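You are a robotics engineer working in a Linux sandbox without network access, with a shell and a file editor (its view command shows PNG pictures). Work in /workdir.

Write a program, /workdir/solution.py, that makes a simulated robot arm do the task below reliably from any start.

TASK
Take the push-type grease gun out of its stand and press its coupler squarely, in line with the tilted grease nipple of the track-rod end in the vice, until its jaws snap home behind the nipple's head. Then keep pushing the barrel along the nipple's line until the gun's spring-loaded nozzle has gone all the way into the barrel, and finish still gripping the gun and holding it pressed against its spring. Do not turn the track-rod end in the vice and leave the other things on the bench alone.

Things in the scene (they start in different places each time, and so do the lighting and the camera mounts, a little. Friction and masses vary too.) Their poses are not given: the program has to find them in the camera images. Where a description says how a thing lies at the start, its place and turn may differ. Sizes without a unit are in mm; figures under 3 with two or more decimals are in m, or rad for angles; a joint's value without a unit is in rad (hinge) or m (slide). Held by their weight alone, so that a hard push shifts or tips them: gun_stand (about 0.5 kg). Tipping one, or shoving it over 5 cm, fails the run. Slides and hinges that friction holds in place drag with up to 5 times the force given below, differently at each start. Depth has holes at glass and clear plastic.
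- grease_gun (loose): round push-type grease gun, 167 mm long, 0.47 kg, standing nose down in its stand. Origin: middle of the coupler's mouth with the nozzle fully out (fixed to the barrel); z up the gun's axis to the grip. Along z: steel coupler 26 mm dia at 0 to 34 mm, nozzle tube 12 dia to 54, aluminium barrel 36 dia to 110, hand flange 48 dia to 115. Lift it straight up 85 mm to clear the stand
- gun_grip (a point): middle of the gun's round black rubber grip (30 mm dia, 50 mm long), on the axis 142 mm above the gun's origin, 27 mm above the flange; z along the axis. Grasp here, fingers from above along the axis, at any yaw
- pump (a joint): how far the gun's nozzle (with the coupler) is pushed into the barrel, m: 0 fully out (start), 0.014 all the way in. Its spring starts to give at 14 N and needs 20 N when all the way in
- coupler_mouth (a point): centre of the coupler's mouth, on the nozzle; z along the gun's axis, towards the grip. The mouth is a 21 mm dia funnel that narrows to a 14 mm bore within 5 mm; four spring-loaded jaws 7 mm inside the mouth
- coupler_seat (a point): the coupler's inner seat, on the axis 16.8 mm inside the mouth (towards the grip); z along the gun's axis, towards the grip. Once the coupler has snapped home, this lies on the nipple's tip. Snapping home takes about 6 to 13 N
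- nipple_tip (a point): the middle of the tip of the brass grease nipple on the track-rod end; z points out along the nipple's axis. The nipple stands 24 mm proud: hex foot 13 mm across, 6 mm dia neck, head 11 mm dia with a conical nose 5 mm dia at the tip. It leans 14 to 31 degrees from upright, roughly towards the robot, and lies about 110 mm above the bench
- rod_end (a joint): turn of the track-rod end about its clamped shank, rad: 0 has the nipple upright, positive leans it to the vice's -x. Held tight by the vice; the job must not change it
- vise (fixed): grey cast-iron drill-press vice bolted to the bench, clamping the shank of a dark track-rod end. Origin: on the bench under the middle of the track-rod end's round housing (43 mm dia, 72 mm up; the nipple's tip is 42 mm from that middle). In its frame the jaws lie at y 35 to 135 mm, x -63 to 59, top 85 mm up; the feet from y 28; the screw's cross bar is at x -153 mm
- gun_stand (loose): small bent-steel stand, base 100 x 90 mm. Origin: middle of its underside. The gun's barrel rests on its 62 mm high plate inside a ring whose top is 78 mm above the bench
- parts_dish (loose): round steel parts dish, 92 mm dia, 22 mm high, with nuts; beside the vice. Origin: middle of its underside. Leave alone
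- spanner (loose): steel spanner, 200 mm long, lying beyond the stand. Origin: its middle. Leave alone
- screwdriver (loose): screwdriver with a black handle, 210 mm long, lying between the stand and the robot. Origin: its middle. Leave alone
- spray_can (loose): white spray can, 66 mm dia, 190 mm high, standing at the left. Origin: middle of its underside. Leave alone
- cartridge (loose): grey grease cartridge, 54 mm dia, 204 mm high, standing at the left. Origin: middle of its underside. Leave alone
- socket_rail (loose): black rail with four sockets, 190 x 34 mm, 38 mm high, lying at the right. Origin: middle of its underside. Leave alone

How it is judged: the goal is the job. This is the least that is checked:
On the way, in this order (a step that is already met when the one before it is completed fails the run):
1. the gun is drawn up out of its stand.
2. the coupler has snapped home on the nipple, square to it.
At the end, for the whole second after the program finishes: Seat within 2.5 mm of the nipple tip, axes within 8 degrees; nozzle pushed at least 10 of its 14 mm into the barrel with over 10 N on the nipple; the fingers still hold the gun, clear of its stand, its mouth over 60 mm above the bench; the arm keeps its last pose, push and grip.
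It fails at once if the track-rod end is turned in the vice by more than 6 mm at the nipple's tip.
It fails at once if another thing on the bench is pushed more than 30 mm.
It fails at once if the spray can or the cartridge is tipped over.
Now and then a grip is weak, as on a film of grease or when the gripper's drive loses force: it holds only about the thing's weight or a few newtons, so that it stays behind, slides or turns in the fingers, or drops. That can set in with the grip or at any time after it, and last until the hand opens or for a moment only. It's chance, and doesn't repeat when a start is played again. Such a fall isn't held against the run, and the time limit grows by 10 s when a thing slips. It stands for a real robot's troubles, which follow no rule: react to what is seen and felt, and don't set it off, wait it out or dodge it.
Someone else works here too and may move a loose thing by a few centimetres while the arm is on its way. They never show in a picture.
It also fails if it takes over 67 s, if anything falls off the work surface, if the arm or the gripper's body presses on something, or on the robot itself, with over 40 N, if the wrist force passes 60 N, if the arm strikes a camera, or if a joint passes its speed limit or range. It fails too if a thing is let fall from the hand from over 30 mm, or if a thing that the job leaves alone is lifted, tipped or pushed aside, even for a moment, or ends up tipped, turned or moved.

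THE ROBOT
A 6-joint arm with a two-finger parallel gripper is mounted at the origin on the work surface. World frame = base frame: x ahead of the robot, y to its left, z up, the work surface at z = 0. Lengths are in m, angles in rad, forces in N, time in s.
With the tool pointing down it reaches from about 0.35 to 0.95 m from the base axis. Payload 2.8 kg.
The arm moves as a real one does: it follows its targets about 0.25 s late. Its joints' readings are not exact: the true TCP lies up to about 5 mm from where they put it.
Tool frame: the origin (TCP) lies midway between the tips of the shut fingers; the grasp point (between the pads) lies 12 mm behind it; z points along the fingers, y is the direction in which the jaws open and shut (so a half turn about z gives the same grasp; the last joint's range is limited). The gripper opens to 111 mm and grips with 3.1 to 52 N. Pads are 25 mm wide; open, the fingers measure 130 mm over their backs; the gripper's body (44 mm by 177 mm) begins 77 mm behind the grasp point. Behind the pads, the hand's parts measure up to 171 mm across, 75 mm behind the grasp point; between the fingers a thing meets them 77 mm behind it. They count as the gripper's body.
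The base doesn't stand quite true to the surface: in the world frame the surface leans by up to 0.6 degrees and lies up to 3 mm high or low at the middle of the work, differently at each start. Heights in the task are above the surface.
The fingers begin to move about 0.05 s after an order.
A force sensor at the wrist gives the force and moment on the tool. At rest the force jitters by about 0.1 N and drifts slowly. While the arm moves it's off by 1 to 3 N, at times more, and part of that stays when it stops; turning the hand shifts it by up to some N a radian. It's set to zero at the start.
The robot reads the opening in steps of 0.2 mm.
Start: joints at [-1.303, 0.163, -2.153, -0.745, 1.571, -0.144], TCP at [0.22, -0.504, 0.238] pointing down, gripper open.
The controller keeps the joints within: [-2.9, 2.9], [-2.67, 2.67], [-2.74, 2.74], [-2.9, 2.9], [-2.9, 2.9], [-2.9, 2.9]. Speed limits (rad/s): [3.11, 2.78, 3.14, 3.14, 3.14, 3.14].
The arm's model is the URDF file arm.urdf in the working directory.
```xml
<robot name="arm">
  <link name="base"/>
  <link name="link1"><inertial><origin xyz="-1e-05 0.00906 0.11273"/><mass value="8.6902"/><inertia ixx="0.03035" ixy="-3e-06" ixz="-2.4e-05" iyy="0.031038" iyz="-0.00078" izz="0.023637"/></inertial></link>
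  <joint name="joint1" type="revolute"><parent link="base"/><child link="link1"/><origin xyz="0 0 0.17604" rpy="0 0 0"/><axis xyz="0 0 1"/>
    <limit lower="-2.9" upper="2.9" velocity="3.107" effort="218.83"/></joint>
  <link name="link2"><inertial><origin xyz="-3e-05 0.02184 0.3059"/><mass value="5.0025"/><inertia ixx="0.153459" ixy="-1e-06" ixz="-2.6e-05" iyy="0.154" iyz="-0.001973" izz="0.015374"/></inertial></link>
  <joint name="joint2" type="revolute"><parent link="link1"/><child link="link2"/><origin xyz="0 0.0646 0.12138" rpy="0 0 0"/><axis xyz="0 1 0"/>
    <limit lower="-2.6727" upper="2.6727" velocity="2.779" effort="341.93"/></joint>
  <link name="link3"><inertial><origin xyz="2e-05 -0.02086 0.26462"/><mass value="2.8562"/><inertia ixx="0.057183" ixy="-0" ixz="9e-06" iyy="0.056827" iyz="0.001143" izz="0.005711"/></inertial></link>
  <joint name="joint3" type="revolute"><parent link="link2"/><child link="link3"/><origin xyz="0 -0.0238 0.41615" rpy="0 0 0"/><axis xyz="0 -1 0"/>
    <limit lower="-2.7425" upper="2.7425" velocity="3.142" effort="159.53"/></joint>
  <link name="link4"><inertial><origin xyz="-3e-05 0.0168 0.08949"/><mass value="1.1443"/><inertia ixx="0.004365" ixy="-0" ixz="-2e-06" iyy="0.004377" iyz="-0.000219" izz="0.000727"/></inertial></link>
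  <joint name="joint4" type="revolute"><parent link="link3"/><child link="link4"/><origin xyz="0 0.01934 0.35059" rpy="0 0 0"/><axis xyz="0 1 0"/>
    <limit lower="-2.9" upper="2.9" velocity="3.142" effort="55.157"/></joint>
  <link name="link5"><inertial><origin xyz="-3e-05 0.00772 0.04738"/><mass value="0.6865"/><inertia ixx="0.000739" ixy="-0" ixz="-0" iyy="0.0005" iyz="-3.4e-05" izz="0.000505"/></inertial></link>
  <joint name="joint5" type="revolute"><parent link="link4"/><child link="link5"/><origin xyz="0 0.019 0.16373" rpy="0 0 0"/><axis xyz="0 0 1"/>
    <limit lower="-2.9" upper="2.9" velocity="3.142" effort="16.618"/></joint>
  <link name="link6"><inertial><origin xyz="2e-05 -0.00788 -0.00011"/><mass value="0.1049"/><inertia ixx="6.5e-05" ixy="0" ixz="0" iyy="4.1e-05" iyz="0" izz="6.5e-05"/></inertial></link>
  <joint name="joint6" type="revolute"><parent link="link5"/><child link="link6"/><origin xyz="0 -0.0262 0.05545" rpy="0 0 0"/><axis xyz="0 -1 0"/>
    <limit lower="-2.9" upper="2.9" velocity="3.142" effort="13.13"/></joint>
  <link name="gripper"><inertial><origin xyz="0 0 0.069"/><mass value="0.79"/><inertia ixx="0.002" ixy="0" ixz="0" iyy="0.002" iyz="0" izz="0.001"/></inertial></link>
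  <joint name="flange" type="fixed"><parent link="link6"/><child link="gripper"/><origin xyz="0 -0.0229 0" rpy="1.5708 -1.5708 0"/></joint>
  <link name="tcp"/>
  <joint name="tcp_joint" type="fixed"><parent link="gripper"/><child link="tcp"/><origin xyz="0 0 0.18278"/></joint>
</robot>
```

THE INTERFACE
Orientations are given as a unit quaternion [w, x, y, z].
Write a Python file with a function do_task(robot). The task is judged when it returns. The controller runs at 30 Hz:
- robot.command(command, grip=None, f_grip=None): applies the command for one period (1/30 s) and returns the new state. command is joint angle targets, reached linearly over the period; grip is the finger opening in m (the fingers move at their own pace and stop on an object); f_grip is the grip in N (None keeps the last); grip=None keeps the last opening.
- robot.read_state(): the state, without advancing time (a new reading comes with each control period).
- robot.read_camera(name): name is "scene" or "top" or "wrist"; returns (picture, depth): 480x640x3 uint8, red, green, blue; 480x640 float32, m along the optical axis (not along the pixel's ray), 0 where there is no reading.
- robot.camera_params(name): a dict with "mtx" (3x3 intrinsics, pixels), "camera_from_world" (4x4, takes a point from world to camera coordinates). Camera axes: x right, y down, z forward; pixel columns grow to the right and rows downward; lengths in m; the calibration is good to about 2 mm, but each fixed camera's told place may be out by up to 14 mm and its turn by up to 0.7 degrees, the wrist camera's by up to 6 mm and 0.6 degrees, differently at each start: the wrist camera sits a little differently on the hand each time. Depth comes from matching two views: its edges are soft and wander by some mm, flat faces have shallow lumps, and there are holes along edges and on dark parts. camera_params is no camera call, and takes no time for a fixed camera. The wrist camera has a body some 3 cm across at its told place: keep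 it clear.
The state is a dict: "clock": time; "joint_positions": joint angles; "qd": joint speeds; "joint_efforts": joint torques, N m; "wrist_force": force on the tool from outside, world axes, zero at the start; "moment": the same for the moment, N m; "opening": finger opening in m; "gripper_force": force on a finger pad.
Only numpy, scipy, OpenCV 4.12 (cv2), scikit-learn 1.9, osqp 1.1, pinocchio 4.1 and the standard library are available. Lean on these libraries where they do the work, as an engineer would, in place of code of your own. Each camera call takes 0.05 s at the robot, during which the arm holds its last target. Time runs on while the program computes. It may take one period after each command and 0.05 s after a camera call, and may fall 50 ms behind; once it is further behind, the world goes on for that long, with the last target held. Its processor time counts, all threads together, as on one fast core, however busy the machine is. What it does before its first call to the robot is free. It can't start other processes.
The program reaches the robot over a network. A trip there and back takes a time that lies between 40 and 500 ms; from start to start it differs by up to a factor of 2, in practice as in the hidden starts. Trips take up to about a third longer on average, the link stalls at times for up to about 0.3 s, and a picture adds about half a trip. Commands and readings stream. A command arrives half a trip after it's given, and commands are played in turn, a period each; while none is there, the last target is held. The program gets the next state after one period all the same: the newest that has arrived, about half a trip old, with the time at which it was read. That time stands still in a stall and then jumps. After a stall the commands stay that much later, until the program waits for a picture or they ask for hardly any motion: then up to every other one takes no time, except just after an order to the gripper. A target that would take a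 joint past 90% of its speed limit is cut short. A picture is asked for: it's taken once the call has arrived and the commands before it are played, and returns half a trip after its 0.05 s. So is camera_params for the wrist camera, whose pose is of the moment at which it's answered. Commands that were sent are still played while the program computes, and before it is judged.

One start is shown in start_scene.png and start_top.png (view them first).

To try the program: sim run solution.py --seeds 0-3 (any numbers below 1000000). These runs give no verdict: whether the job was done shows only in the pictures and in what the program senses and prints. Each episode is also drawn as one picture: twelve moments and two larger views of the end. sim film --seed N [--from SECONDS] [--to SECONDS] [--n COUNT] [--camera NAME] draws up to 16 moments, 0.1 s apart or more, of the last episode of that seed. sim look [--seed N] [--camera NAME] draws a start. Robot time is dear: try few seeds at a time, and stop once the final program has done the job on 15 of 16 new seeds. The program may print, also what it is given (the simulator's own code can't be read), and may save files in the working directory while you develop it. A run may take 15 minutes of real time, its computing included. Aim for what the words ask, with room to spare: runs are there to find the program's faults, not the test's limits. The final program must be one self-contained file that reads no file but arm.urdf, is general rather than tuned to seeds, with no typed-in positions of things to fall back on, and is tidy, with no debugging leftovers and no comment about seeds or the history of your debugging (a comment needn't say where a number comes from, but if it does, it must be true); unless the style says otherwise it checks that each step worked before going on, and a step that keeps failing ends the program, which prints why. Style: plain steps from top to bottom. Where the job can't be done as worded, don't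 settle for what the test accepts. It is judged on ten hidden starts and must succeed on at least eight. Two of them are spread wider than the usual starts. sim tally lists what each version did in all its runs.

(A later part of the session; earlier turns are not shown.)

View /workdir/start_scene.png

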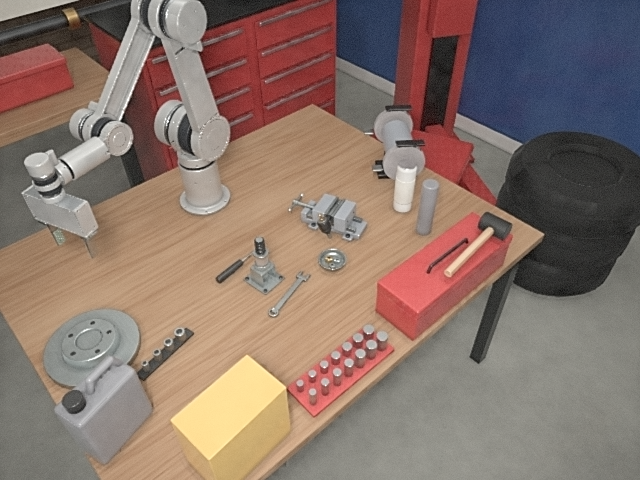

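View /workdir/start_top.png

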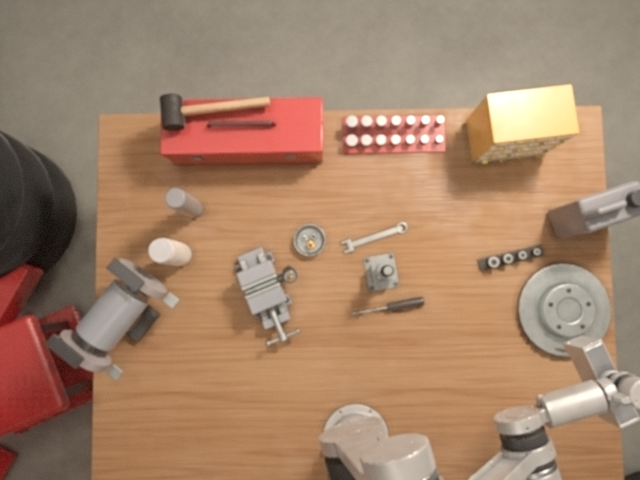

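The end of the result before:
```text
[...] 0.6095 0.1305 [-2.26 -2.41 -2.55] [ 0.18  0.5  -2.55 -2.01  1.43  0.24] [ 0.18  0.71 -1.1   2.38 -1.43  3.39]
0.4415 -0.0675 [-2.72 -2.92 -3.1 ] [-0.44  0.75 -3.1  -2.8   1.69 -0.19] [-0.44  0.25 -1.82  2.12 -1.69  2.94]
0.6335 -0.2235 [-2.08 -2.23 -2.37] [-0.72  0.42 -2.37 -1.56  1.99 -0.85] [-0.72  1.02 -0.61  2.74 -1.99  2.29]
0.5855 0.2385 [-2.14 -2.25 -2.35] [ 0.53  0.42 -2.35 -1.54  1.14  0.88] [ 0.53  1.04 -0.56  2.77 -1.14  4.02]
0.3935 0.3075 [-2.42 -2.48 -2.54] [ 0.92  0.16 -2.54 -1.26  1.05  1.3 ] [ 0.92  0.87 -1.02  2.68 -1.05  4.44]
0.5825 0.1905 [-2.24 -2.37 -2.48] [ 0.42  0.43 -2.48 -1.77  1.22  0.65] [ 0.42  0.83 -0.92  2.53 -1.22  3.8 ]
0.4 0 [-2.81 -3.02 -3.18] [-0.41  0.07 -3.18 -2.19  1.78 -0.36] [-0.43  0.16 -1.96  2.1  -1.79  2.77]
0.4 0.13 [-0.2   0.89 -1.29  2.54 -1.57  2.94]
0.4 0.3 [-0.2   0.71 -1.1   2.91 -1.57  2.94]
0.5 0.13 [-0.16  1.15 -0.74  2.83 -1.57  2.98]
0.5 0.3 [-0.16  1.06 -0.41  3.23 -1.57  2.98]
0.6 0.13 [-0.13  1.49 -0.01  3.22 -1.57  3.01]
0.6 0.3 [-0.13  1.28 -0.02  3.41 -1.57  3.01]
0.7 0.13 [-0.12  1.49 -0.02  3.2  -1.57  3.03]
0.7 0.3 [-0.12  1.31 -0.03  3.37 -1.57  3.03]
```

```bash
cd /workdir; cat > solution.py <<'E'
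"""Take the grease gun from its stand, snap it onto the nipple and push the nozzle home.

Poses are 4x4 matrices. The gun's pose has its origin at the coupler's mouth and z towards
the grip; the nipple's has its origin at the tip and z pointing out. The gun and the nipple
are both measured with the wrist camera, so that its mounting error and the arm's cancel.
"""
import cv2
import numpy as np
import pinocchio as pin
from scipy.optimize import least_squares

RATE = 30
UP = np.array([0.0, 0.0, 1.0])
JOINT_LIMITS = np.array([2.9, 2.67, 2.74, 2.9, 2.9, 2.9])
OPEN, GRIP_FORCE = 0.111, 50.0
PAD_HALF_WIDTH = 0.0125
TRAVEL_HEIGHT = 0.26                 # of the empty hand: above the gun and the cans

GRIP_Z, FLANGE_Z, GUN_TOP_Z = 0.142, 0.115, 0.167
SEAT_DEPTH, STROKE = 0.0168, 0.014
HOLD_FORCE = 27.0                    # the spring needs 20 N; the rest bears on the end stop

# Outlines (radius, z) of the two round parts.
GUN_OUTLINE = 1e-3 * np.array([
    (0, 0), (13, 0), (13, 34), (6, 34), (6, 54), (18, 54), (18, 110), (24, 110), (24, 115),
    (15, 115), (15, 164), (13, 165), (10.5, 165.5), (10, 167), (0, 167)])
ROD_END_OUTLINE = 1e-3 * np.array([
    (21.8, -55), (21.8, -30), (19, -27.3), (16.5, -26.3), (15.5, -24), (7, -24), (7, -18.7),
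    (3, -18.7), (3, -10), (5.5, -8), (5.5, -5), (2.5, 0), (0, 0)])

MAP_CELL = 0.003
MAP_CORNER = np.array([0.15, -0.6])
MAP_SHAPE = (284, 400)

MODEL = pin.buildModelFromUrdf("arm.urdf")
DATA = MODEL.createData()
TCP = MODEL.getFrameId("tcp")


class Failure(Exception):
    """The job cannot go on."""


# ---------------------------------------------------------------- geometry

def unit(v):
    return v / np.linalg.norm(v)


def angle_between(a, b):
    return np.degrees(np.arccos(np.clip(a @ b, -1, 1)))


def frame(origin, z, x_hint):
    z = unit(z)
    x = unit(x_hint - z * (x_hint @ z))
    pose = np.eye(4)
    pose[:3] = np.column_stack([x, np.cross(z, x), z, origin])
    return pose


def shift(x=0.0, y=0.0, z=0.0):
    pose = np.eye(4)
    pose[:3, 3] = x, y, z
    return pose


def turn(rotation_vector):
    pose = np.eye(4)
    pose[:3, :3] = pin.exp3(np.asarray(rotation_vector, float))
    return pose


def apply(pose, points):
    return points @ pose[:3, :3].T + pose[:3, 3]


def local(pose, points):
    return (points - pose[:3, 3]) @ pose[:3, :3]


def outward(point):
    return unit(np.array([point[0], point[1], 0.0]))


def fk(q):
    pin.framesForwardKinematics(MODEL, DATA, q)
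    return DATA.oMf[TCP].homogeneous.copy()


def ik(pose, q):
    """The joint angles near q that reach the pose, or None."""
    for _ in range(40):
        now = fk(q)
        error = np.r_[pose[:3, 3] - now[:3, 3], pin.log3(pose[:3, :3] @ now[:3, :3].T)]
        if np.linalg.norm(error) < 1e-6:
            return q
        jac = pin.computeFrameJacobian(MODEL, DATA, q, TCP, pin.LOCAL_WORLD_ALIGNED)
        step = np.linalg.solve(jac.T @ jac + 1e-6 * np.eye(6), jac.T @ error)
        q = q + step * min(1.0, 0.3 / np.abs(step).max())
    return None


def in_range(q, margin):
    return q is not None and bool(np.all(np.abs(q) < JOINT_LIMITS - margin))


def reachable(pose, margin=0.1):
    q = ik(pose, np.array([np.arctan2(pose[1, 3], pose[0, 3]), 0.3, -2.2, -1.0, 1.57, 0.0]))
    return in_range(q, margin)


def joint_path(q, goal):
    """Joint angles along a path that is straight in radius, bearing and height."""
    ends = []
    for pose in (fk(q), goal):
        bearing = np.arctan2(pose[1, 3], pose[0, 3])
        ends.append((bearing, turn(-bearing * UP) @ pose))
    (bearing_a, a), (bearing_b, b) = ends
    rotation = pin.log3(b[:3, :3] @ a[:3, :3].T)
    path = [q]
    for u in np.linspace(0, 1, 41)[1:]:
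        pose = turn(u * rotation) @ a
        pose[:3, 3] = (1 - u) * a[:3, 3] + u * b[:3, 3]
        path.append(ik(turn(((1 - u) * bearing_a + u * bearing_b) * UP) @ pose, path[-1]))
        if not in_range(path[-1], 0.01):
            raise Failure(f"the arm cannot reach {goal[:3, 3].round(3)}")
    return np.array(path)


# ---------------------------------------------------------------- the robot

class Arm:
    def __init__(self, robot):
        self.robot = robot
        self.state = robot.read_state()
        self.target = self.state["joint_positions"].copy()
        camera = robot.camera_params("wrist")
        self.intrinsics = camera["mtx"]
        self.mount = np.linalg.inv(camera["camera_from_world"] @ self.pose)

    @property
    def pose(self):
        return fk(self.state["joint_positions"])

    @property
    def force(self):
        return self.state["wrist_force"]

    def send(self, q, **grip):
        self.target = q
        self.state = self.robot.command(q, **grip)

    def hold(self, seconds, **grip):
        for _ in range(round(seconds * RATE)):
            self.send(self.target, **grip)

    def rest(self):
        """Wait for the arm to stop, and get a state from after that."""
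        self.hold(0.55)
        self.robot.camera_params("wrist")    # answered once all commands have been played
        self.state = self.robot.read_state()

    def grip(self, opening):
        self.hold(0.1 + abs(opening - self.state["opening"]) / 0.2, grip=opening, f_grip=GRIP_FORCE)
        self.rest()

    def move(self, goal, speed=0.5, stop=None):
        """Move smoothly at up to `speed` m/s. Returns False if stop() ended the move."""
        path = joint_path(self.target, goal)
        knots = np.linspace(0, 1, len(path))
        sweep = np.abs(np.diff(path, axis=0)).max() * (len(path) - 1)
        distance = np.linalg.norm(goal[:3, 3] - fk(self.target)[:3, 3])
        seconds = max(0.4, 1.875 * sweep / 1.5, 1.875 * distance / speed, 2.4 * np.sqrt(distance))
        for t in np.linspace(0, 1, int(seconds * RATE) + 1)[1:]:
            u = t ** 3 * (10 - 15 * t + 6 * t * t)
            self.send(np.array([np.interp(u, knots, joint) for joint in path.T]))
            if stop and stop():
                return False
        return True

    def wrist_points(self):
        """What the wrist camera sees once the arm is still, in the tool's frame."""
        self.hold(0.65)
        _, depth = self.robot.read_camera("wrist")
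        self.state = self.robot.read_state()
        median, kernel = cv2.medianBlur(depth, 3), np.ones((3, 3), np.uint8)
        on_edge = cv2.dilate(median, kernel) - cv2.erode(median, kernel) > 0.0055
        return apply(self.mount, back_project(np.where(on_edge, 0, depth), self.intrinsics))

    def look(self):
        """The wrist camera's points in the world, without the hand's own."""
        points = self.wrist_points()
        x, y, z = np.abs(points[:, 0]), np.abs(points[:, 1]), points[:, 2]
        hand = (x < 0.03) & (z < 0.004) & ((y > self.state["opening"] / 2 - 0.003) | (z < -0.07))
        return apply(self.pose, points[~hand])

    def centre_camera(self):
        """Correct the wrist camera's told place by where it sees the open fingers."""
        x, y, z = self.wrist_points().T
        pads = (z > -0.04) & (z < -0.012) & (np.abs(x) < 0.025)
        faces = pads & (np.abs(x) < 0.004)
        if min(np.sum(faces & (y > 0)), np.sum(faces & (y < 0))) < 30:
            raise Failure("the wrist camera does not see the fingers")
        middle = (np.median(y[faces & (y > 0)]) + np.median(y[faces & (y < 0)])) / 2
        sides = pads & (np.abs(y - middle) > self.state["opening"] / 2 + 0.002)
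        front = np.median(x[sides])
        print("mount", front, middle, np.percentile(z[(z < 0.02)], 99.9))
        self.mount = shift(PAD_HALF_WIDTH - front, -middle) @ self.mount

    def overhead_points(self):
        _, depth = self.robot.read_camera("top")
        camera = self.robot.camera_params("top")
        return local(camera["camera_from_world"], back_project(depth, camera["mtx"]))


# ---------------------------------------------------------------- seeing

def back_project(depth, mtx):
    v, u = np.nonzero(depth)
    z = depth[v, u]
    return np.column_stack([(u - mtx[0, 2]) / mtx[0, 0] * z, (v - mtx[1, 2]) / mtx[1, 1] * z, z])


def heights(points):
    """Height of each point above the bench, which is found among the points."""
    low = points[np.abs(points[:, 2]) < 0.04]
    low = low[::1 + len(low) // 4000]
    design = np.column_stack([low[:, :2], np.ones(len(low))])
    plane = np.array([0, 0, np.median(low[:, 2])])
    for tolerance in (0.015, 0.008, 0.004, 0.003):
        near = np.abs(design @ plane - low[:, 2]) < tolerance
        plane = np.linalg.lstsq(design[near], low[near, 2], rcond=None)[0]
    return points[:, 2] - points[:, :2] @ plane[:2] - plane[2]


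def height_map(points):
    cells = np.floor((points[:, :2] - MAP_CORNER) / MAP_CELL).astype(int)
    inside = np.all((cells >= 0) & (cells < MAP_SHAPE), axis=1)
    grid = np.full(MAP_SHAPE, -1, np.float32)
    np.maximum.at(grid, tuple(cells[inside].T), heights(points[inside]).astype(np.float32))
    for _ in range(2):
        grid = np.where(grid < -0.5, cv2.dilate(grid, np.ones((3, 3))), grid)
    return np.clip(grid, 0, 0.3)


def vice_relief(x, y):
    relief = np.full(x.shape, np.nan)
    beside_jaws = (y > 0.038) & (y < 0.132)
    relief[(np.abs(x) < 0.06) & (y > 0.148) & (y < 0.165)] = 0
    relief[(np.abs(x) > 0.032) & (np.abs(x) < 0.06) & (y > -0.03) & (y < 0.022)] = 0
    relief[beside_jaws & (np.abs(x) > 0.075) & (np.abs(x) < 0.095)] = 0.03
    relief[beside_jaws & (x > -0.06) & (x < 0.056)] = 0.085
    relief[np.hypot(x, y) < 0.02] = 0.087
    return relief


def upright_gun_relief(x, y):
    r = np.hypot(x, y)
    return np.where(r < 0.012, 0.172, np.where((r > 0.04) & (r < 0.06), 0.01, np.nan))


def match_relief(grid, relief, reach, yaws=(0.0,)):
    """Where a shape (NaN: any height) fits the height map best: rms error, place, yaw."""
    n = int(reach / MAP_CELL)
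    a, b = np.mgrid[-n:n + 1, -n:n + 1] * MAP_CELL
    padded = np.pad(grid, n)
    matches = []
    for yaw in yaws:
        c, s = np.cos(yaw), np.sin(yaw)
        template = relief(c * a + s * b, c * b - s * a).astype(np.float32)
        mask = np.isfinite(template).astype(np.float32)
        error = cv2.matchTemplate(padded, np.nan_to_num(template), cv2.TM_SQDIFF, mask=mask)
        cell = np.array(np.unravel_index(error.argmin(), error.shape))
        matches.append((np.sqrt(max(error.min(), 0) / mask.sum()),
                        MAP_CORNER + (cell + 0.5) * MAP_CELL, yaw))
    return min(matches, key=lambda match: match[0])


def thin(points, voxel):
    """One point for each occupied voxel."""
    keys = np.floor(points / voxel).astype(np.int64) @ np.array([1, 1 << 20, 1 << 40])
    order = np.random.default_rng(0).permutation(len(points))
    return points[order[np.unique(keys[order], return_index=True)[1]]]


def surface_distance(outline, pose, points):
    """Signed distance of each point from the outline turned about the pose's z axis."""
    x, y, z = local(pose, points).T
    edge = np.diff(outline, axis=0)
    dr, dz = np.hypot(x, y)[:, None] - outline[:-1, 0], z[:, None] - outline[:-1, 1]
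    t = np.clip((dr * edge[:, 0] + dz * edge[:, 1]) / np.sum(edge ** 2, axis=1), 0, 1)
    squared = (dr - t * edge[:, 0]) ** 2 + (dz - t * edge[:, 1]) ** 2
    i, j = np.arange(len(points)), squared.argmin(axis=1)
    return np.sqrt(squared[i, j]) * np.sign(dr[i, j] * edge[j, 1] - dz[i, j] * edge[j, 0])


def fit_outline(outline, pose, points):
    """Refine a round part's pose. Returns it and the number of points within 1 mm of it."""
    def moved(step):
        return pose @ shift(*step[:3]) @ turn([step[3], step[4], 0])

    for band in (0.008, 0.004, 0.002):
        near = points[np.abs(surface_distance(outline, pose, points)) < band]
        if len(near) < 50:
            return pose, 0
        near = near[::1 + len(near) // 1500]
        pose = moved(least_squares(lambda step: surface_distance(outline, moved(step), near),
                                   np.zeros(5), loss="cauchy", f_scale=band / 4,
                                   x_scale=[1, 1, 1, 20, 20], max_nfev=10).x)
    return pose, int(np.sum(np.abs(surface_distance(outline, pose, points)) < 0.001))


def fit_nipple(points, guess):
    """The nipple's pose, or None. The guess's x axis is the vice's, so the shank is at +y."""
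    x, y, z = local(guess, points).T
    near = (np.hypot(x, y) < 0.03) & (z > -0.042) & (z < 0.012) & (y < 0.017)
    points = thin(points[near], 0.0008)
    pose, support = fit_outline(ROD_END_OUTLINE, guess, points)
    print("nipple", pose[:3, 3].round(4), angle_between(pose[:3, 2], UP), support, len(points))
    return pose if support > max(400, 0.5 * len(points)) else None


def fit_gun(points, guesses):
    """The gun's pose, refined from the guess that suits the points best, or None."""
    middle = np.mean([apply(guess, 0.085 * UP) for guess in guesses], axis=0)
    points = thin(points[np.linalg.norm(points - middle, axis=1) < 0.12], 0.002)
    sample = points[::1 + len(points) // 700]
    guess = max(guesses, key=lambda pose: np.sum(
        np.abs(surface_distance(GUN_OUTLINE, pose, sample)) < 0.003))
    pose, support = fit_outline(GUN_OUTLINE, guess, points)
    print("gun", pose[:3, 3].round(4), angle_between(pose[:3, 2], UP), support, len(points))
    return pose if support > 600 else None


def gun_in_hand(arm, points, last):
    """The gun's pose in the tool's frame, or None. It may have slid or turned since `last`."""
    if arm.state["opening"] < 0.02:
        return None
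    guesses = [last @ shift(z=GRIP_Z) @ turn([0, angle, 0]) @ shift(z=slide - GRIP_Z)
               for angle in np.radians(np.arange(-32, 33, 4))
               for slide in np.arange(-0.04, 0.011, 0.005)]
    gun = fit_gun(local(arm.pose, points), guesses)
    return None if gun is None else frame(gun[:3, 3], gun[:3, 2], np.array([1.0, 0, -1.0]))


def has_slipped(held, before):
    slide = np.linalg.norm(apply(held, GRIP_Z * UP) - apply(before, GRIP_Z * UP))
    print("slip", slide, angle_between(held[:3, 2], before[:3, 2]))
    return slide > 0.005 or angle_between(held[:3, 2], before[:3, 2]) > 5


# ---------------------------------------------------------------- the steps

def survey_bench(arm):
    """Rough places from above: of the rod end's housing, the vice's x axis, and the gun."""
    for _ in range(3):
        grid = height_map(arm.overhead_points())
        vice_error, housing, yaw = match_relief(grid, vice_relief, 0.18,
                                                np.radians(np.arange(-90, 91, 6)))
        gun_error, gun, _ = match_relief(grid, upright_gun_relief, 0.06)
        if vice_error < 0.018 and gun_error < 0.025:
            return housing, np.array([np.cos(yaw), np.sin(yaw), 0]), gun
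    raise Failure("the vice and the gun were not both found from above")


def measure_nipple(arm, housing, vice_x):
    above = frame(np.r_[housing, TRAVEL_HEIGHT], -UP, vice_x)
    close = frame(np.r_[housing - 0.03 * vice_x[:2], 0.17], -UP, vice_x)
    arm.move(above, speed=0.8)
    arm.move(close)
    arm.centre_camera()
    axis = turn(-np.radians(22) * np.cross(UP, vice_x))[:3, 2]
    for _ in range(3):
        points = arm.look()
        height = heights(points)
        near = (np.linalg.norm(points[:, :2] - housing, axis=1) < 0.06) & (height < 0.125)
        if np.sum(near & (height > 0.1)) < 20:
            continue
        tip = np.median(points[near][np.argsort(height[near])[-20:]], axis=0)
        nipple = fit_nipple(points, frame(tip, axis, vice_x))
        if nipple is not None:
            arm.move(above)
            return nipple
    raise Failure("the nipple was not found")


def grasp_pose(tilt):
    """The gun's pose in the tool's frame: the pads lie along the grip, clear of the flange."""
    pivot = FLANGE_Z + 0.006 + 0.012 * np.cos(tilt) + PAD_HALF_WIDTH * np.sin(tilt)
    return shift(z=-0.012) @ turn([0, tilt, 0]) @ turn([np.pi, 0, 0]) @ shift(z=-pivot)


def standoff(nipple):
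    """Where the gun waits: short of the nipple and beside it, so that the camera sees both."""
    return nipple @ shift(y=-0.035, z=0.03)


def choose_grasp(nipple):
    """Fingers along the gun's axis, tilted only as far as the elbow's range demands."""
    for tilt in np.radians(np.arange(0, 46, 3)):
        held = grasp_pose(tilt)
        if all(reachable(gun @ np.linalg.inv(held))
               for gun in (standoff(nipple), nipple, nipple @ shift(z=-0.035))):
            print("tilt", np.degrees(tilt))
            return held
    raise Failure("the nipple's line is out of the arm's reach")


def take_gun(arm, place, held):
    """Grip the gun in its stand and lift it. Returns its pose there, and in the hand or None."""
    arm.move(frame(np.r_[place, TRAVEL_HEIGHT], -UP, outward(place)))
    points = arm.look()
    error, place, _ = match_relief(height_map(points), upright_gun_relief, 0.06)
    if error > 0.025:
        raise Failure("the gun is not standing where it was")
    top = np.percentile(points[np.linalg.norm(points[:, :2] - place, axis=1) < 0.01, 2], 75)
    gun = frame(np.r_[place, top - GUN_TOP_Z], UP, outward(place))
    for _ in range(4):
        gun = fit_gun(points, [gun @ shift(x, y) for x in np.arange(-0.04, 0.041, 0.008)
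                               for y in np.arange(-0.04, 0.041, 0.008)])
        if gun is None:
            raise Failure("the gun was not recognised in its stand")
        hand = frame(gun[:3, 3], gun[:3, 2], outward(place)) @ np.linalg.inv(held)
        miss = np.linalg.norm(hand[:3, 3] - arm.pose[:3, 3])
        if miss < 0.002:
            break
        if miss > 0.01:
            arm.move(shift(z=0.06) @ hand)
        arm.move(hand, speed=0.15)
        points = arm.look()
    else:
        raise Failure("the hand could not be lined up with the gun")
    arm.grip(0.0)
    arm.move(shift(z=0.12) @ fk(arm.target), speed=0.2)
    return gun, gun_in_hand(arm, arm.look(), held)


def press(arm, nipple, held):
    """Push the gun along the nipple's line until its nozzle is hard against the end stop."""
    tool_from_gun = np.linalg.inv(held)
    aside, depth, soft_depth = np.zeros(2), -0.005, -0.005
    arm.move(nipple @ shift(z=0.02) @ tool_from_gun)
    arm.move(nipple @ shift(z=-depth) @ tool_from_gun)
    arm.rest()
    zero = arm.force

    def feel():
        return (arm.force - zero) @ nipple[:3, :3], -local(nipple, (arm.pose @ held)[:3, 3])[2]

    def advance():
        q = ik(nipple @ shift(*aside, -depth) @ tool_from_gun, arm.target)
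        if not in_range(q, 0.01):
            raise Failure("the arm ran out of range along the nipple's line")
        arm.send(q)

    while depth < soft_depth + STROKE + 0.002:
        force, reached = feel()
        if force[2] < 10:
            soft_depth = max(soft_depth, reached)
        aside = np.clip(aside + 0.0003 / RATE * force[:2], -0.005, 0.005)
        depth += 0.007 / RATE
        advance()
    for _ in range(10):
        arm.rest()
        force, reached = feel()
        print("push", force, depth, reached, soft_depth, aside)
        if force[2] > HOLD_FORCE - 2.5:
            return True
        depth += np.clip((depth - reached) * (HOLD_FORCE / max(force[2], 1) - 1), 0.0003, 0.0012)
        aside += 0.0002 * force[:2]
        advance()
    return False


def do_task(robot):
    try:
        arm = Arm(robot)
        housing, vice_x, place = survey_bench(arm)
        nipple = measure_nipple(arm, housing, vice_x)
        planned = choose_grasp(nipple)
        stand, held = take_gun(arm, place, planned)
        if held is None or has_slipped(held, planned):
            print("SLIPPED")
        if held is None:
            return
        arm.move(standoff(nipple) @ np.linalg.inv(held))
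        points = arm.look()
        before, held = held, gun_in_hand(arm, points, held)
        if held is None or has_slipped(held, before):
            print("SLIPPED")
        if held is None:
            return
        nipple = fit_nipple(points, nipple)
        press(arm, nipple, held)
        held = gun_in_hand(arm, arm.look(), held)
        gun = np.linalg.inv(nipple) @ arm.pose @ held
        print("final", gun[:3, 3], angle_between(gun[:3, 2], UP))
    except Failure as why:
        print("Stopped:", why)
E
cat > dev/rec.txt <<'E'

# ---- dev recorder
import pickle as _pk, builtins as _b
np.set_printoptions(precision=4, suppress=True, linewidth=160)
_real = do_task
class _Rec:
    def __init__(s, r): s.r=r; s.log=[]; s.pics=[]; s.t=0; s.tag=0
    def read_state(s):
        st=s.r.read_state(); s.t=st['clock']; return st
    def command(s, q, **k):
        k=_inject(s,k)
        st=s.r.command(q, **k); s.t=st['clock']; s.log.append((q.copy(),k,st)); return st
    def camera_params(s,n):
        p=s.r.camera_params(n)
        if n=='top': s.tag=int(abs(p['camera_from_world'][0,3])*1e6); s.top=p
        else: s.wrist=p; s.wq=s.r.read_state()
        return p
    def read_camera(s,n):
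        im,dp=s.r.read_camera(n); s.pics.append((n,im,dp,s.r.read_state())); return im,dp
def _inject(s,k): return k
def print(*a):
    _b.print('%5.1f'%_R.t,*[round(float(x),4) if isinstance(x,(float,np.floating)) else x for x in a])
def do_task(robot):
    global _R
    _R=_Rec(robot)
    try: _real(_R)
    finally:
        print('tag',_R.tag)
        _pk.dump(dict(log=_R.log,pics=_R.pics,top=_R.top,wrist=_R.wrist,wq=_R.wq),open('/workdir/dev/r_%d.pkl'%_R.tag,'wb'))
E
cat solution.py dev/rec.txt > dev/run.py; sim run dev/run.py --seeds 0-3
```

```text
seed 0: ran (30.41 s, 0.93 s of it while the program computed)
  peaks (forces smoothed over 0.04 s; joint_speed as a share of its limit): {'wrist_N': 23.16, 'joint_speed': 0.4}
  printed:
      5.0 mount 0.0102 0.0024 -0.0039
      6.3 nipple [0.5002 0.1016 0.11  ] 29.0912 3393 3749
      7.1 tilt 18.0
      9.6 gun [ 0.5894 -0.1938  0.0071] 2.0316 742 7053
     12.4 gun [ 0.584  -0.193   0.0073] 1.0722 2018 9850
     16.3 gun [0.0365 0.0002 0.1185] 164.3945 1874 2079
     16.3 slip 0.001 2.4157
     19.1 gun [0.0359 0.0001 0.1185] 164.716 1864 2109
     19.1 slip 0.0002 0.3249
     19.1 nipple [0.4999 0.1037 0.1096] 28.8952 2024 2338
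     27.4 push [-2.1267 -2.9278 26.8706] 0.0328 0.0312 0.0168 [-0.0003 -0.0017]
     28.8 gun [0.0351 0.0008 0.1186] 165.0087 1903 6392
     28.8 final [ 0.0009 -0.0004 -0.0311] 0.0333
     28.8 tag 64828
seed 1: ran (32.45 s, 0.96 s of it while the program computed)
  peaks (forces smoothed over 0.04 s; joint_speed as a share of its limit): {'wrist_N': 22.29, 'joint_speed': 0.36}
  printed:
      4.5 mount 0.0111 -0.0037 -0.0033
      5.8 nipple [ 0.5036 -0.1955  0.1114] 13.2401 3148 3496
      6.6 tilt 0.0
      9.2 gun [0.5564 0.1759 0.0054] 2.6112 681 7078
     11.9 gun [0.5583 0.1733 0.0056] 2.4266 1235 8890
     15.9 gun [-0.0072  0.0028  0.1198] 176.7812 1234 1375
     15.9 slip 0.001 3.2188
     18.7 gun [-0.0074  0.0034  0.1198] 176.6215 1208 1377
     18.7 slip 0.0001 0.2901
     18.7 nipple [ 0.5025 -0.1959  0.1113] 13.5455 1647 1989
     26.9 push [-1.3304  1.3876 21.0289] 0.033 0.0303 0.0169 [-0.0001  0.001 ]
     27.8 push [-1.0241  1.0445 21.3586] 0.0338 0.0309 0.0169 [-0.0004  0.0013]
     28.7 push [-0.9499  1.759  23.8774] 0.0346 0.0313 0.0169 [-0.0006  0.0015]
     29.7 push [-1.02    2.3235 26.6653] 0.035 0.0314 0.0169 [-0.0008  0.0019]
     30.9 gun [-0.0087  0.0017  0.1195] 176.399 1148 5324
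     30.9 final [ 0.0005 -0.0006 -0.0312] 0.2344
     30.9 tag 60986
seed 2: ran (31.69 s, 0.96 s of it while the program computed)
  peaks (forces smoothed over 0.04 s; joint_speed as a share of its limit): {'wrist_N': 22.59, 'joint_speed': 0.42}
  printed:
      5.0 mount 0.0091 0.0013 -0.0021
      6.2 nipple [0.5475 0.191  0.1069] 24.446 3182 3510
      7.1 tilt 0.0
      9.7 gun [ 0.6246 -0.1725  0.0022] 2.8564 739 7773
     12.4 gun [ 0.6218 -0.1753  0.0022] 2.0353 1137 8578
     16.4 gun [-0.0073  0.0009  0.1204] 176.9256 1259 1358
     16.4 slip 0.0006 3.0744
     19.0 gun [-0.0085  0.0007  0.1203] 176.431 1226 1378
     19.0 slip 0.0001 0.5157
     19.0 nipple [0.5474 0.1904 0.1067] 24.4163 1589 1910
     27.2 push [-1.5775 -1.247  21.2692] 0.0328 0.0303 0.0166 [-0.0007 -0.001 ]
     28.1 push [-1.7118 -1.14   21.5152] 0.0335 0.0308 0.0166 [-0.001  -0.0013]
     28.9 push [-2.4679 -3.2331 26.8158] 0.0341 0.031 0.0166 [-0.0014 -0.0015]
     30.1 gun [-0.01    0.0014  0.1201] 175.7686 1158 5420
     30.1 final [ 0.0009  0.0007 -0.0309] 0.1688
     30.1 tag 97557
seed 3: ran (30.82 s, 0.94 s of it while the program computed)
  peaks (forces smoothed over 0.04 s; joint_speed as a share of its limit): {'wrist_N': 21.13, 'joint_speed': 0.32}
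  printed:
      4.4 mount 0.0143 0.0006 -0.0058
      5.5 nipple [ 0.5366 -0.1034  0.1102] 15.7212 3049 3479
      6.3 tilt 0.0
      8.8 gun [0.5344 0.2442 0.0069] 2.9116 662 7348
     11.3 gun [0.5364 0.2446 0.0063] 3.8218 1196 8696
     15.1 gun [-0.0075  0.0015  0.121 ] 176.9771 1130 1310
     15.1 slip 0.0006 3.0229
     17.7 gun [-0.0076  0.0017  0.121 ] 176.9537 1139 1359
     17.7 slip 0.0001 0.0457
     17.7 nipple [ 0.5352 -0.1033  0.1102] 16.6168 1654 1945
     25.8 push [-2.7735  0.9937 21.3155] 0.0337 0.032 0.0177 [-0.0003  0.0003]
     26.6 push [-2.9385  2.0336 22.4645] 0.0342 0.032 0.0177 [-0.0009  0.0005]
     27.4 push [-2.8528  2.5738 22.5072] 0.0347 0.032 0.0177 [-0.0015  0.0009]
     28.2 push [-2.4331  1.6561 25.2202] 0.0352 0.0321 0.0177 [-0.002   0.0015]
     29.3 gun [-0.0093  0.001   0.1208] 176.3278 1099 5395
     29.3 final [ 0.0009 -0.0002 -0.032 ] 0.1136
     29.3 tag 45358
seed 0 drawn, picture: /workdir/pics/film_20_0.png
seed 1 drawn, picture: /workdir/pics/film_20_1.png
seed 2 drawn, picture: /workdir/pics/film_20_2.png
seed 3 drawn, picture: /workdir/pics/film_20_3.png
4 run
```

View /workdir/pics/film_20_0.png

```bash
cd /workdir; python - <<'E'
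s=open('solution.py').read()
s=s.replace("""        gun = fit_gun(points, [gun @ shift(x, y)""","""        points = points[local(gun, points)[:, 2] > 0.076]     # above the stand's ring
        gun = fit_gun(points, [gun @ shift(x, y)""")
s=s.replace("support > 600","support > 350").replace("STROKE + 0.002:","STROKE + 0.003:").replace("HOLD_FORCE = 27.0","HOLD_FORCE = 28.0")
open('solution.py','w').write(s)
E
cat solution.py dev/rec.txt > dev/run.py; sim run dev/run.py --seeds 4-11 | grep -v drawn
```

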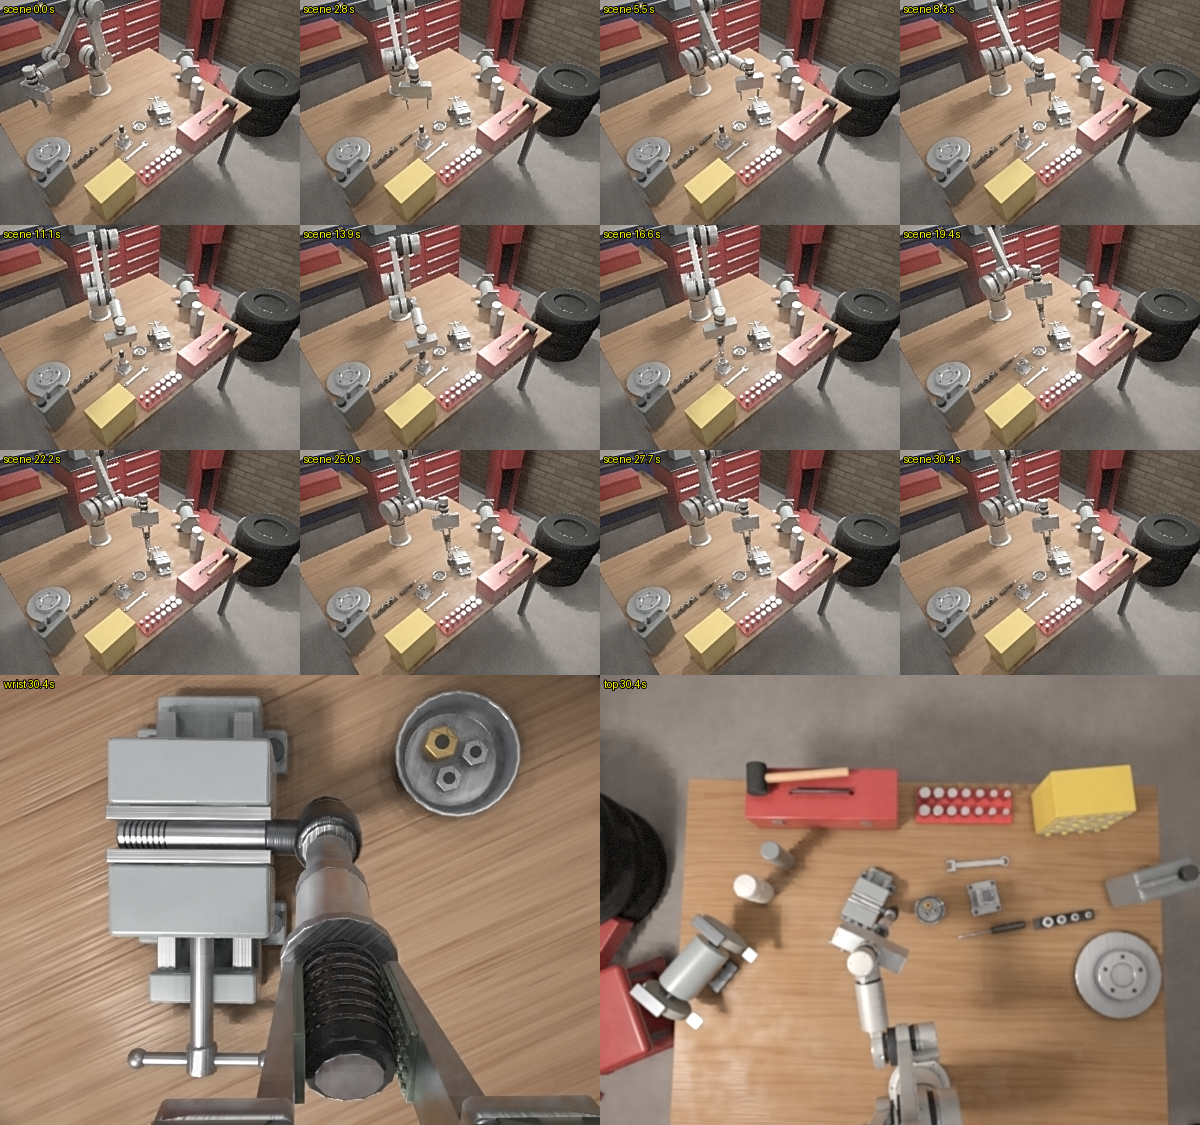

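```text
seed 4: ran (36.72 s, 0.92 s of it while the program computed)
  peaks (forces smoothed over 0.04 s; joint_speed as a share of its limit): {'wrist_N': 22.54, 'joint_speed': 0.42}
  printed:
      5.4 mount 0.0145 0.0005 0.0015
      6.8 nipple [0.5735 0.2433 0.1051] 21.8783 3278 3666
      7.6 tilt 0.0
     10.5 gun [ 0.5462 -0.1933  0.0033] 0.5701 616 756
     13.3 gun [ 0.5451 -0.1916  0.0034] 1.0725 1391 1559
     17.4 gun [-0.0011 -0.0004  0.1207] 179.3285 1243 1396
     17.4 slip 0.0008 0.6715
     20.4 gun [-0.0014 -0.0009  0.1206] 179.1909 1211 1387
     20.4 slip 0.0001 0.2683
     20.4 nipple [0.5737 0.2428 0.1045] 22.9232 1777 2071
     28.9 push [-1.2341 -2.8217 24.773 ] 0.034 0.0312 0.0169 [-0.     -0.0018]
     29.9 push [-1.5707 -4.241  24.0311] 0.0343 0.0312 0.0169 [-0.0003 -0.0023]
     30.8 push [-2.8068 -3.131  24.8064] 0.0349 0.0312 0.0169 [-0.0006 -0.0032]
     31.8 push [-3.2046 -4.0866 24.9837] 0.0353 0.0312 0.0169 [-0.0011 -0.0038]
     32.8 push [-3.4698 -5.4382 24.4368] 0.0358 0.0312 0.0169 [-0.0018 -0.0046]
     33.8 push [-2.5405 -3.1549 26.4837] 0.0365 0.0312 0.0169 [-0.0025 -0.0057]
     35.1 gun [-0.0044  0.      0.1202] 177.8499 1191 5390
     35.1 final [ 0.0016  0.0007 -0.0309] 0.7567
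     35.1 tag 79878
seed 5: ran (29.97 s, 0.88 s of it while the program computed)
  peaks (forces smoothed over 0.04 s; joint_speed as a share of its limit): {'wrist_N': 23.57, 'joint_speed': 0.39}
  printed:
      4.8 mount 0.0175 0.0018 -0.0008
      6.0 nipple [0.5902 0.1315 0.1065] 13.4247 3016 3368
      6.8 tilt 0.0
      9.3 gun [ 0.6438 -0.2104 -0.0013] 1.2442 585 741
     11.9 gun [ 0.6421 -0.212  -0.001 ] 0.7633 1366 1493
     15.8 gun [-0.0011  0.001   0.121 ] 179.266 1199 1264
     15.8 slip 0.0003 0.734
     18.3 gun [-0.0012  0.0011  0.1209] 179.2246 1155 1270
     18.3 slip 0.0001 0.0458
     18.3 nipple [0.5907 0.1314 0.1062] 14.5109 1722 2045
     26.4 push [-3.0473 -0.6152 21.6632] 0.0337 0.0308 0.0165 [-0.0019 -0.0008]
     27.3 push [-4.0774 -1.095  27.5612] 0.0346 0.0309 0.0165 [-0.0025 -0.001 ]
     28.4 gun [-0.003   0.0009  0.1208] 178.6285 1175 5334
     28.4 final [ 0.0008  0.0003 -0.0308] 0.2181
     28.4 tag 64088
seed 6: ran (31.76 s, 0.96 s of it while the program computed)
  peaks (forces smoothed over 0.04 s; joint_speed as a share of its limit): {'wrist_N': 23.29, 'joint_speed': 0.44}
  printed:
      5.3 mount 0.0134 0.0022 -0.0075
      6.5 nipple [0.5046 0.2547 0.117 ] 14.9449 3123 3515
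      7.3 tilt 0.0
     10.1 gun [ 0.5507 -0.1278  0.0113] 0.7063 674 794
     12.8 gun [ 0.5516 -0.1257  0.0116] 1.0401 1397 1601
     16.8 gun [-0.0001 -0.0015  0.1206] 179.3831 1340 1459
     16.8 slip 0.001 0.6169
     19.6 gun [-0.0011 -0.0017  0.125 ] 179.0396 1330 1453
     19.6 slip 0.0043 0.4014
     19.6 nipple [0.5025 0.2551 0.1169] 15.0798 1718 2046
     28.0 push [-2.1591 -0.6937 21.4841] 0.0342 0.0312 0.017 [-0.0011 -0.001 ]
     28.9 push [-2.583  -1.8732 27.4693] 0.0351 0.0314 0.017 [-0.0016 -0.0012]
     30.2 gun [-0.0038 -0.0011  0.1248] 178.1185 1273 5532
     30.2 final [ 0.0007  0.0003 -0.0313] 0.4167
     30.2 tag 40288
seed 7: ran (29.11 s, 0.93 s of it while the program computed)
  peaks (forces smoothed over 0.04 s; joint_speed as a share of its limit): {'wrist_N': 37.73, 'joint_speed': 0.34}
  printed:
      4.5 mount 0.0132 -0.0013 -0.0044
      5.7 nipple [ 0.4183 -0.0564  0.1098] 20.5653 3248 3619
      6.5 tilt 21.0
      9.0 gun [0.4558 0.2702 0.009 ] 0.2658 748 858
     11.8 gun [0.4541 0.2713 0.0091] 0.7139 1883 2025
     15.5 gun [ 0.0486 -0.0011  0.1154] 159.537 1903 2188
     15.5 slip 0.0011 0.6428
     18.2 gun [ 0.048  -0.0012  0.1156] 159.7911 1847 2171
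     18.2 slip 0.0001 0.2619
     18.2 nipple [ 0.4175 -0.0551  0.1094] 20.6109 2163 2582
     26.4 push [-3.8277  1.5499 41.9241] 0.034 0.0317 0.017 [-0.0005 -0.    ]
     27.5 gun [ 0.0434 -0.0012  0.1169] 161.7181 1899 6631
     27.5 final [ 0.0003 -0.0007 -0.0314] 1.2862
     27.5 tag 66077
seed 8: ran (28.9 s, 0.88 s of it while the program computed)
  peaks (forces smoothed over 0.04 s; joint_speed as a share of its limit): {'wrist_N': 23.33, 'joint_speed': 0.41}
  printed:
      4.9 mount 0.0119 -0.0017 -0.0044
      6.0 nipple [0.5449 0.1637 0.1093] 20.9274 3258 3614
      6.8 tilt 0.0
      9.2 gun [ 0.6157 -0.0867  0.0061] 2.5353 655 869
     11.8 gun [ 0.6165 -0.0812  0.0058] 1.1251 1354 1644
     15.6 gun [ 0.0005 -0.0031  0.1208] 178.7791 1352 1432
     15.6 slip 0.0004 1.2209
     18.1 gun [-0.0001 -0.0035  0.1208] 178.5836 1359 1494
     18.1 slip 0.0001 0.3495
     18.1 nipple [0.5434 0.1627 0.1079] 21.7896 1767 2095
     26.1 push [-2.1829  1.4777 27.2739] 0.0333 0.0306 0.0161 [-0.0007  0.0005]
     27.4 gun [-0.0021 -0.0021  0.1207] 178.7079 1307 5564
     27.4 final [ 0.0013 -0.0009 -0.0305] 0.627
     27.4 tag 52803
seed 9: ran (31.49 s, 0.92 s of it while the program computed)
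  peaks (forces smoothed over 0.04 s; joint_speed as a share of its limit): {'wrist_N': 26.81, 'joint_speed': 0.29}
  printed:
      5.0 mount 0.0137 0.0027 -0.005
      6.3 nipple [ 0.609  -0.2258  0.1098] 20.5561 3155 3508
      7.1 tilt 0.0
     10.0 gun [0.5917 0.1906 0.0051] 0.501 758 891
     12.8 gun [0.5892 0.188  0.0051] 0.5805 1468 1559
     16.9 gun [-0.0032  0.0016  0.1207] 178.9003 1292 1379
     16.9 slip 0.0013 1.0997
     20.1 gun [-0.0033  0.0011  0.1208] 179.048 1329 1449
     20.1 slip 0.0001 0.2349
     20.1 nipple [ 0.6087 -0.2257  0.1099] 20.6321 1742 2064
     28.6 push [-1.328   3.371  30.1707] 0.0344 0.0317 0.0173 [0.0002 0.0002]
     29.9 gun [-0.0058  0.0003  0.1205] 178.139 1284 5512
     29.9 final [-0.0002 -0.0002 -0.0315] 0.7006
     29.9 tag 77119
seed 10: ran (31.6 s, 0.87 s of it while the program computed)
  peaks (forces smoothed over 0.04 s; joint_speed as a share of its limit): {'wrist_N': 26.17, 'joint_speed': 0.28}
  printed:
      4.9 mount 0.0102 -0.0033 -0.0007
      6.3 nipple [ 0.5793 -0.2966  0.1047] 23.0807 3281 3642
      7.1 tilt 0.0
     10.0 gun [0.5957 0.1114 0.0041] 2.2413 585 794
     12.8 gun [0.5957 0.1067 0.0034] 1.0183 1353 1522
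     17.0 gun [-0.0008 -0.0004  0.1251] 179.7476 1335 1421
     17.0 slip 0.0041 0.2524
     20.1 gun [-0.0013 -0.0002  0.125 ] 179.5461 1321 1452
     20.1 slip 0.0 0.2016
     20.1 nipple [ 0.5789 -0.296   0.1043] 24.766 1691 2016
     28.6 push [-2.5293  1.5344 30.041 ] 0.034 0.0315 0.0168 [-0.0004  0.0003]
     30.0 gun [-0.0046 -0.001   0.1248] 178.1434 1235 5435
     30.0 final [-0.      0.0003 -0.0313] 0.9452
     30.0 tag 119684
seed 11: ran (30.57 s, 0.92 s of it while the program computed)
  peaks (forces smoothed over 0.04 s; joint_speed as a share of its limit): {'wrist_N': 22.32, 'joint_speed': 0.48}
  printed:
      5.0 mount 0.0086 0.0021 -0.0009
      6.1 nipple [0.3924 0.311  0.1013] 24.226 3269 3634
      6.9 tilt 0.0
      9.7 gun [ 0.456  -0.1614  0.001 ] 0.2805 646 769
     12.3 gun [ 0.4552 -0.1616  0.0011] 0.4636 1427 1516
     16.1 gun [-0.0004  0.001   0.1207] 179.4969 1310 1429
     16.1 slip 0.0005 0.5031
     19.1 gun [-0.0015  0.0015  0.1206] 179.0041 1272 1426
     19.1 slip 0.0002 0.5098
     19.1 nipple [0.3933 0.3093 0.1011] 23.4981 1718 2035
     27.1 push [-1.2093 -2.518  24.2883] 0.0335 0.0307 0.0164 [-0.0004 -0.0014]
     27.9 push [-1.1636 -2.26   26.6391] 0.0339 0.0307 0.0164 [-0.0007 -0.0019]
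     29.0 gun [-0.0026  0.0013  0.1205] 178.625 1275 5474
     29.0 final [ 0.0005  0.002  -0.0307] 0.6922
     29.0 tag 87198
8 run
```

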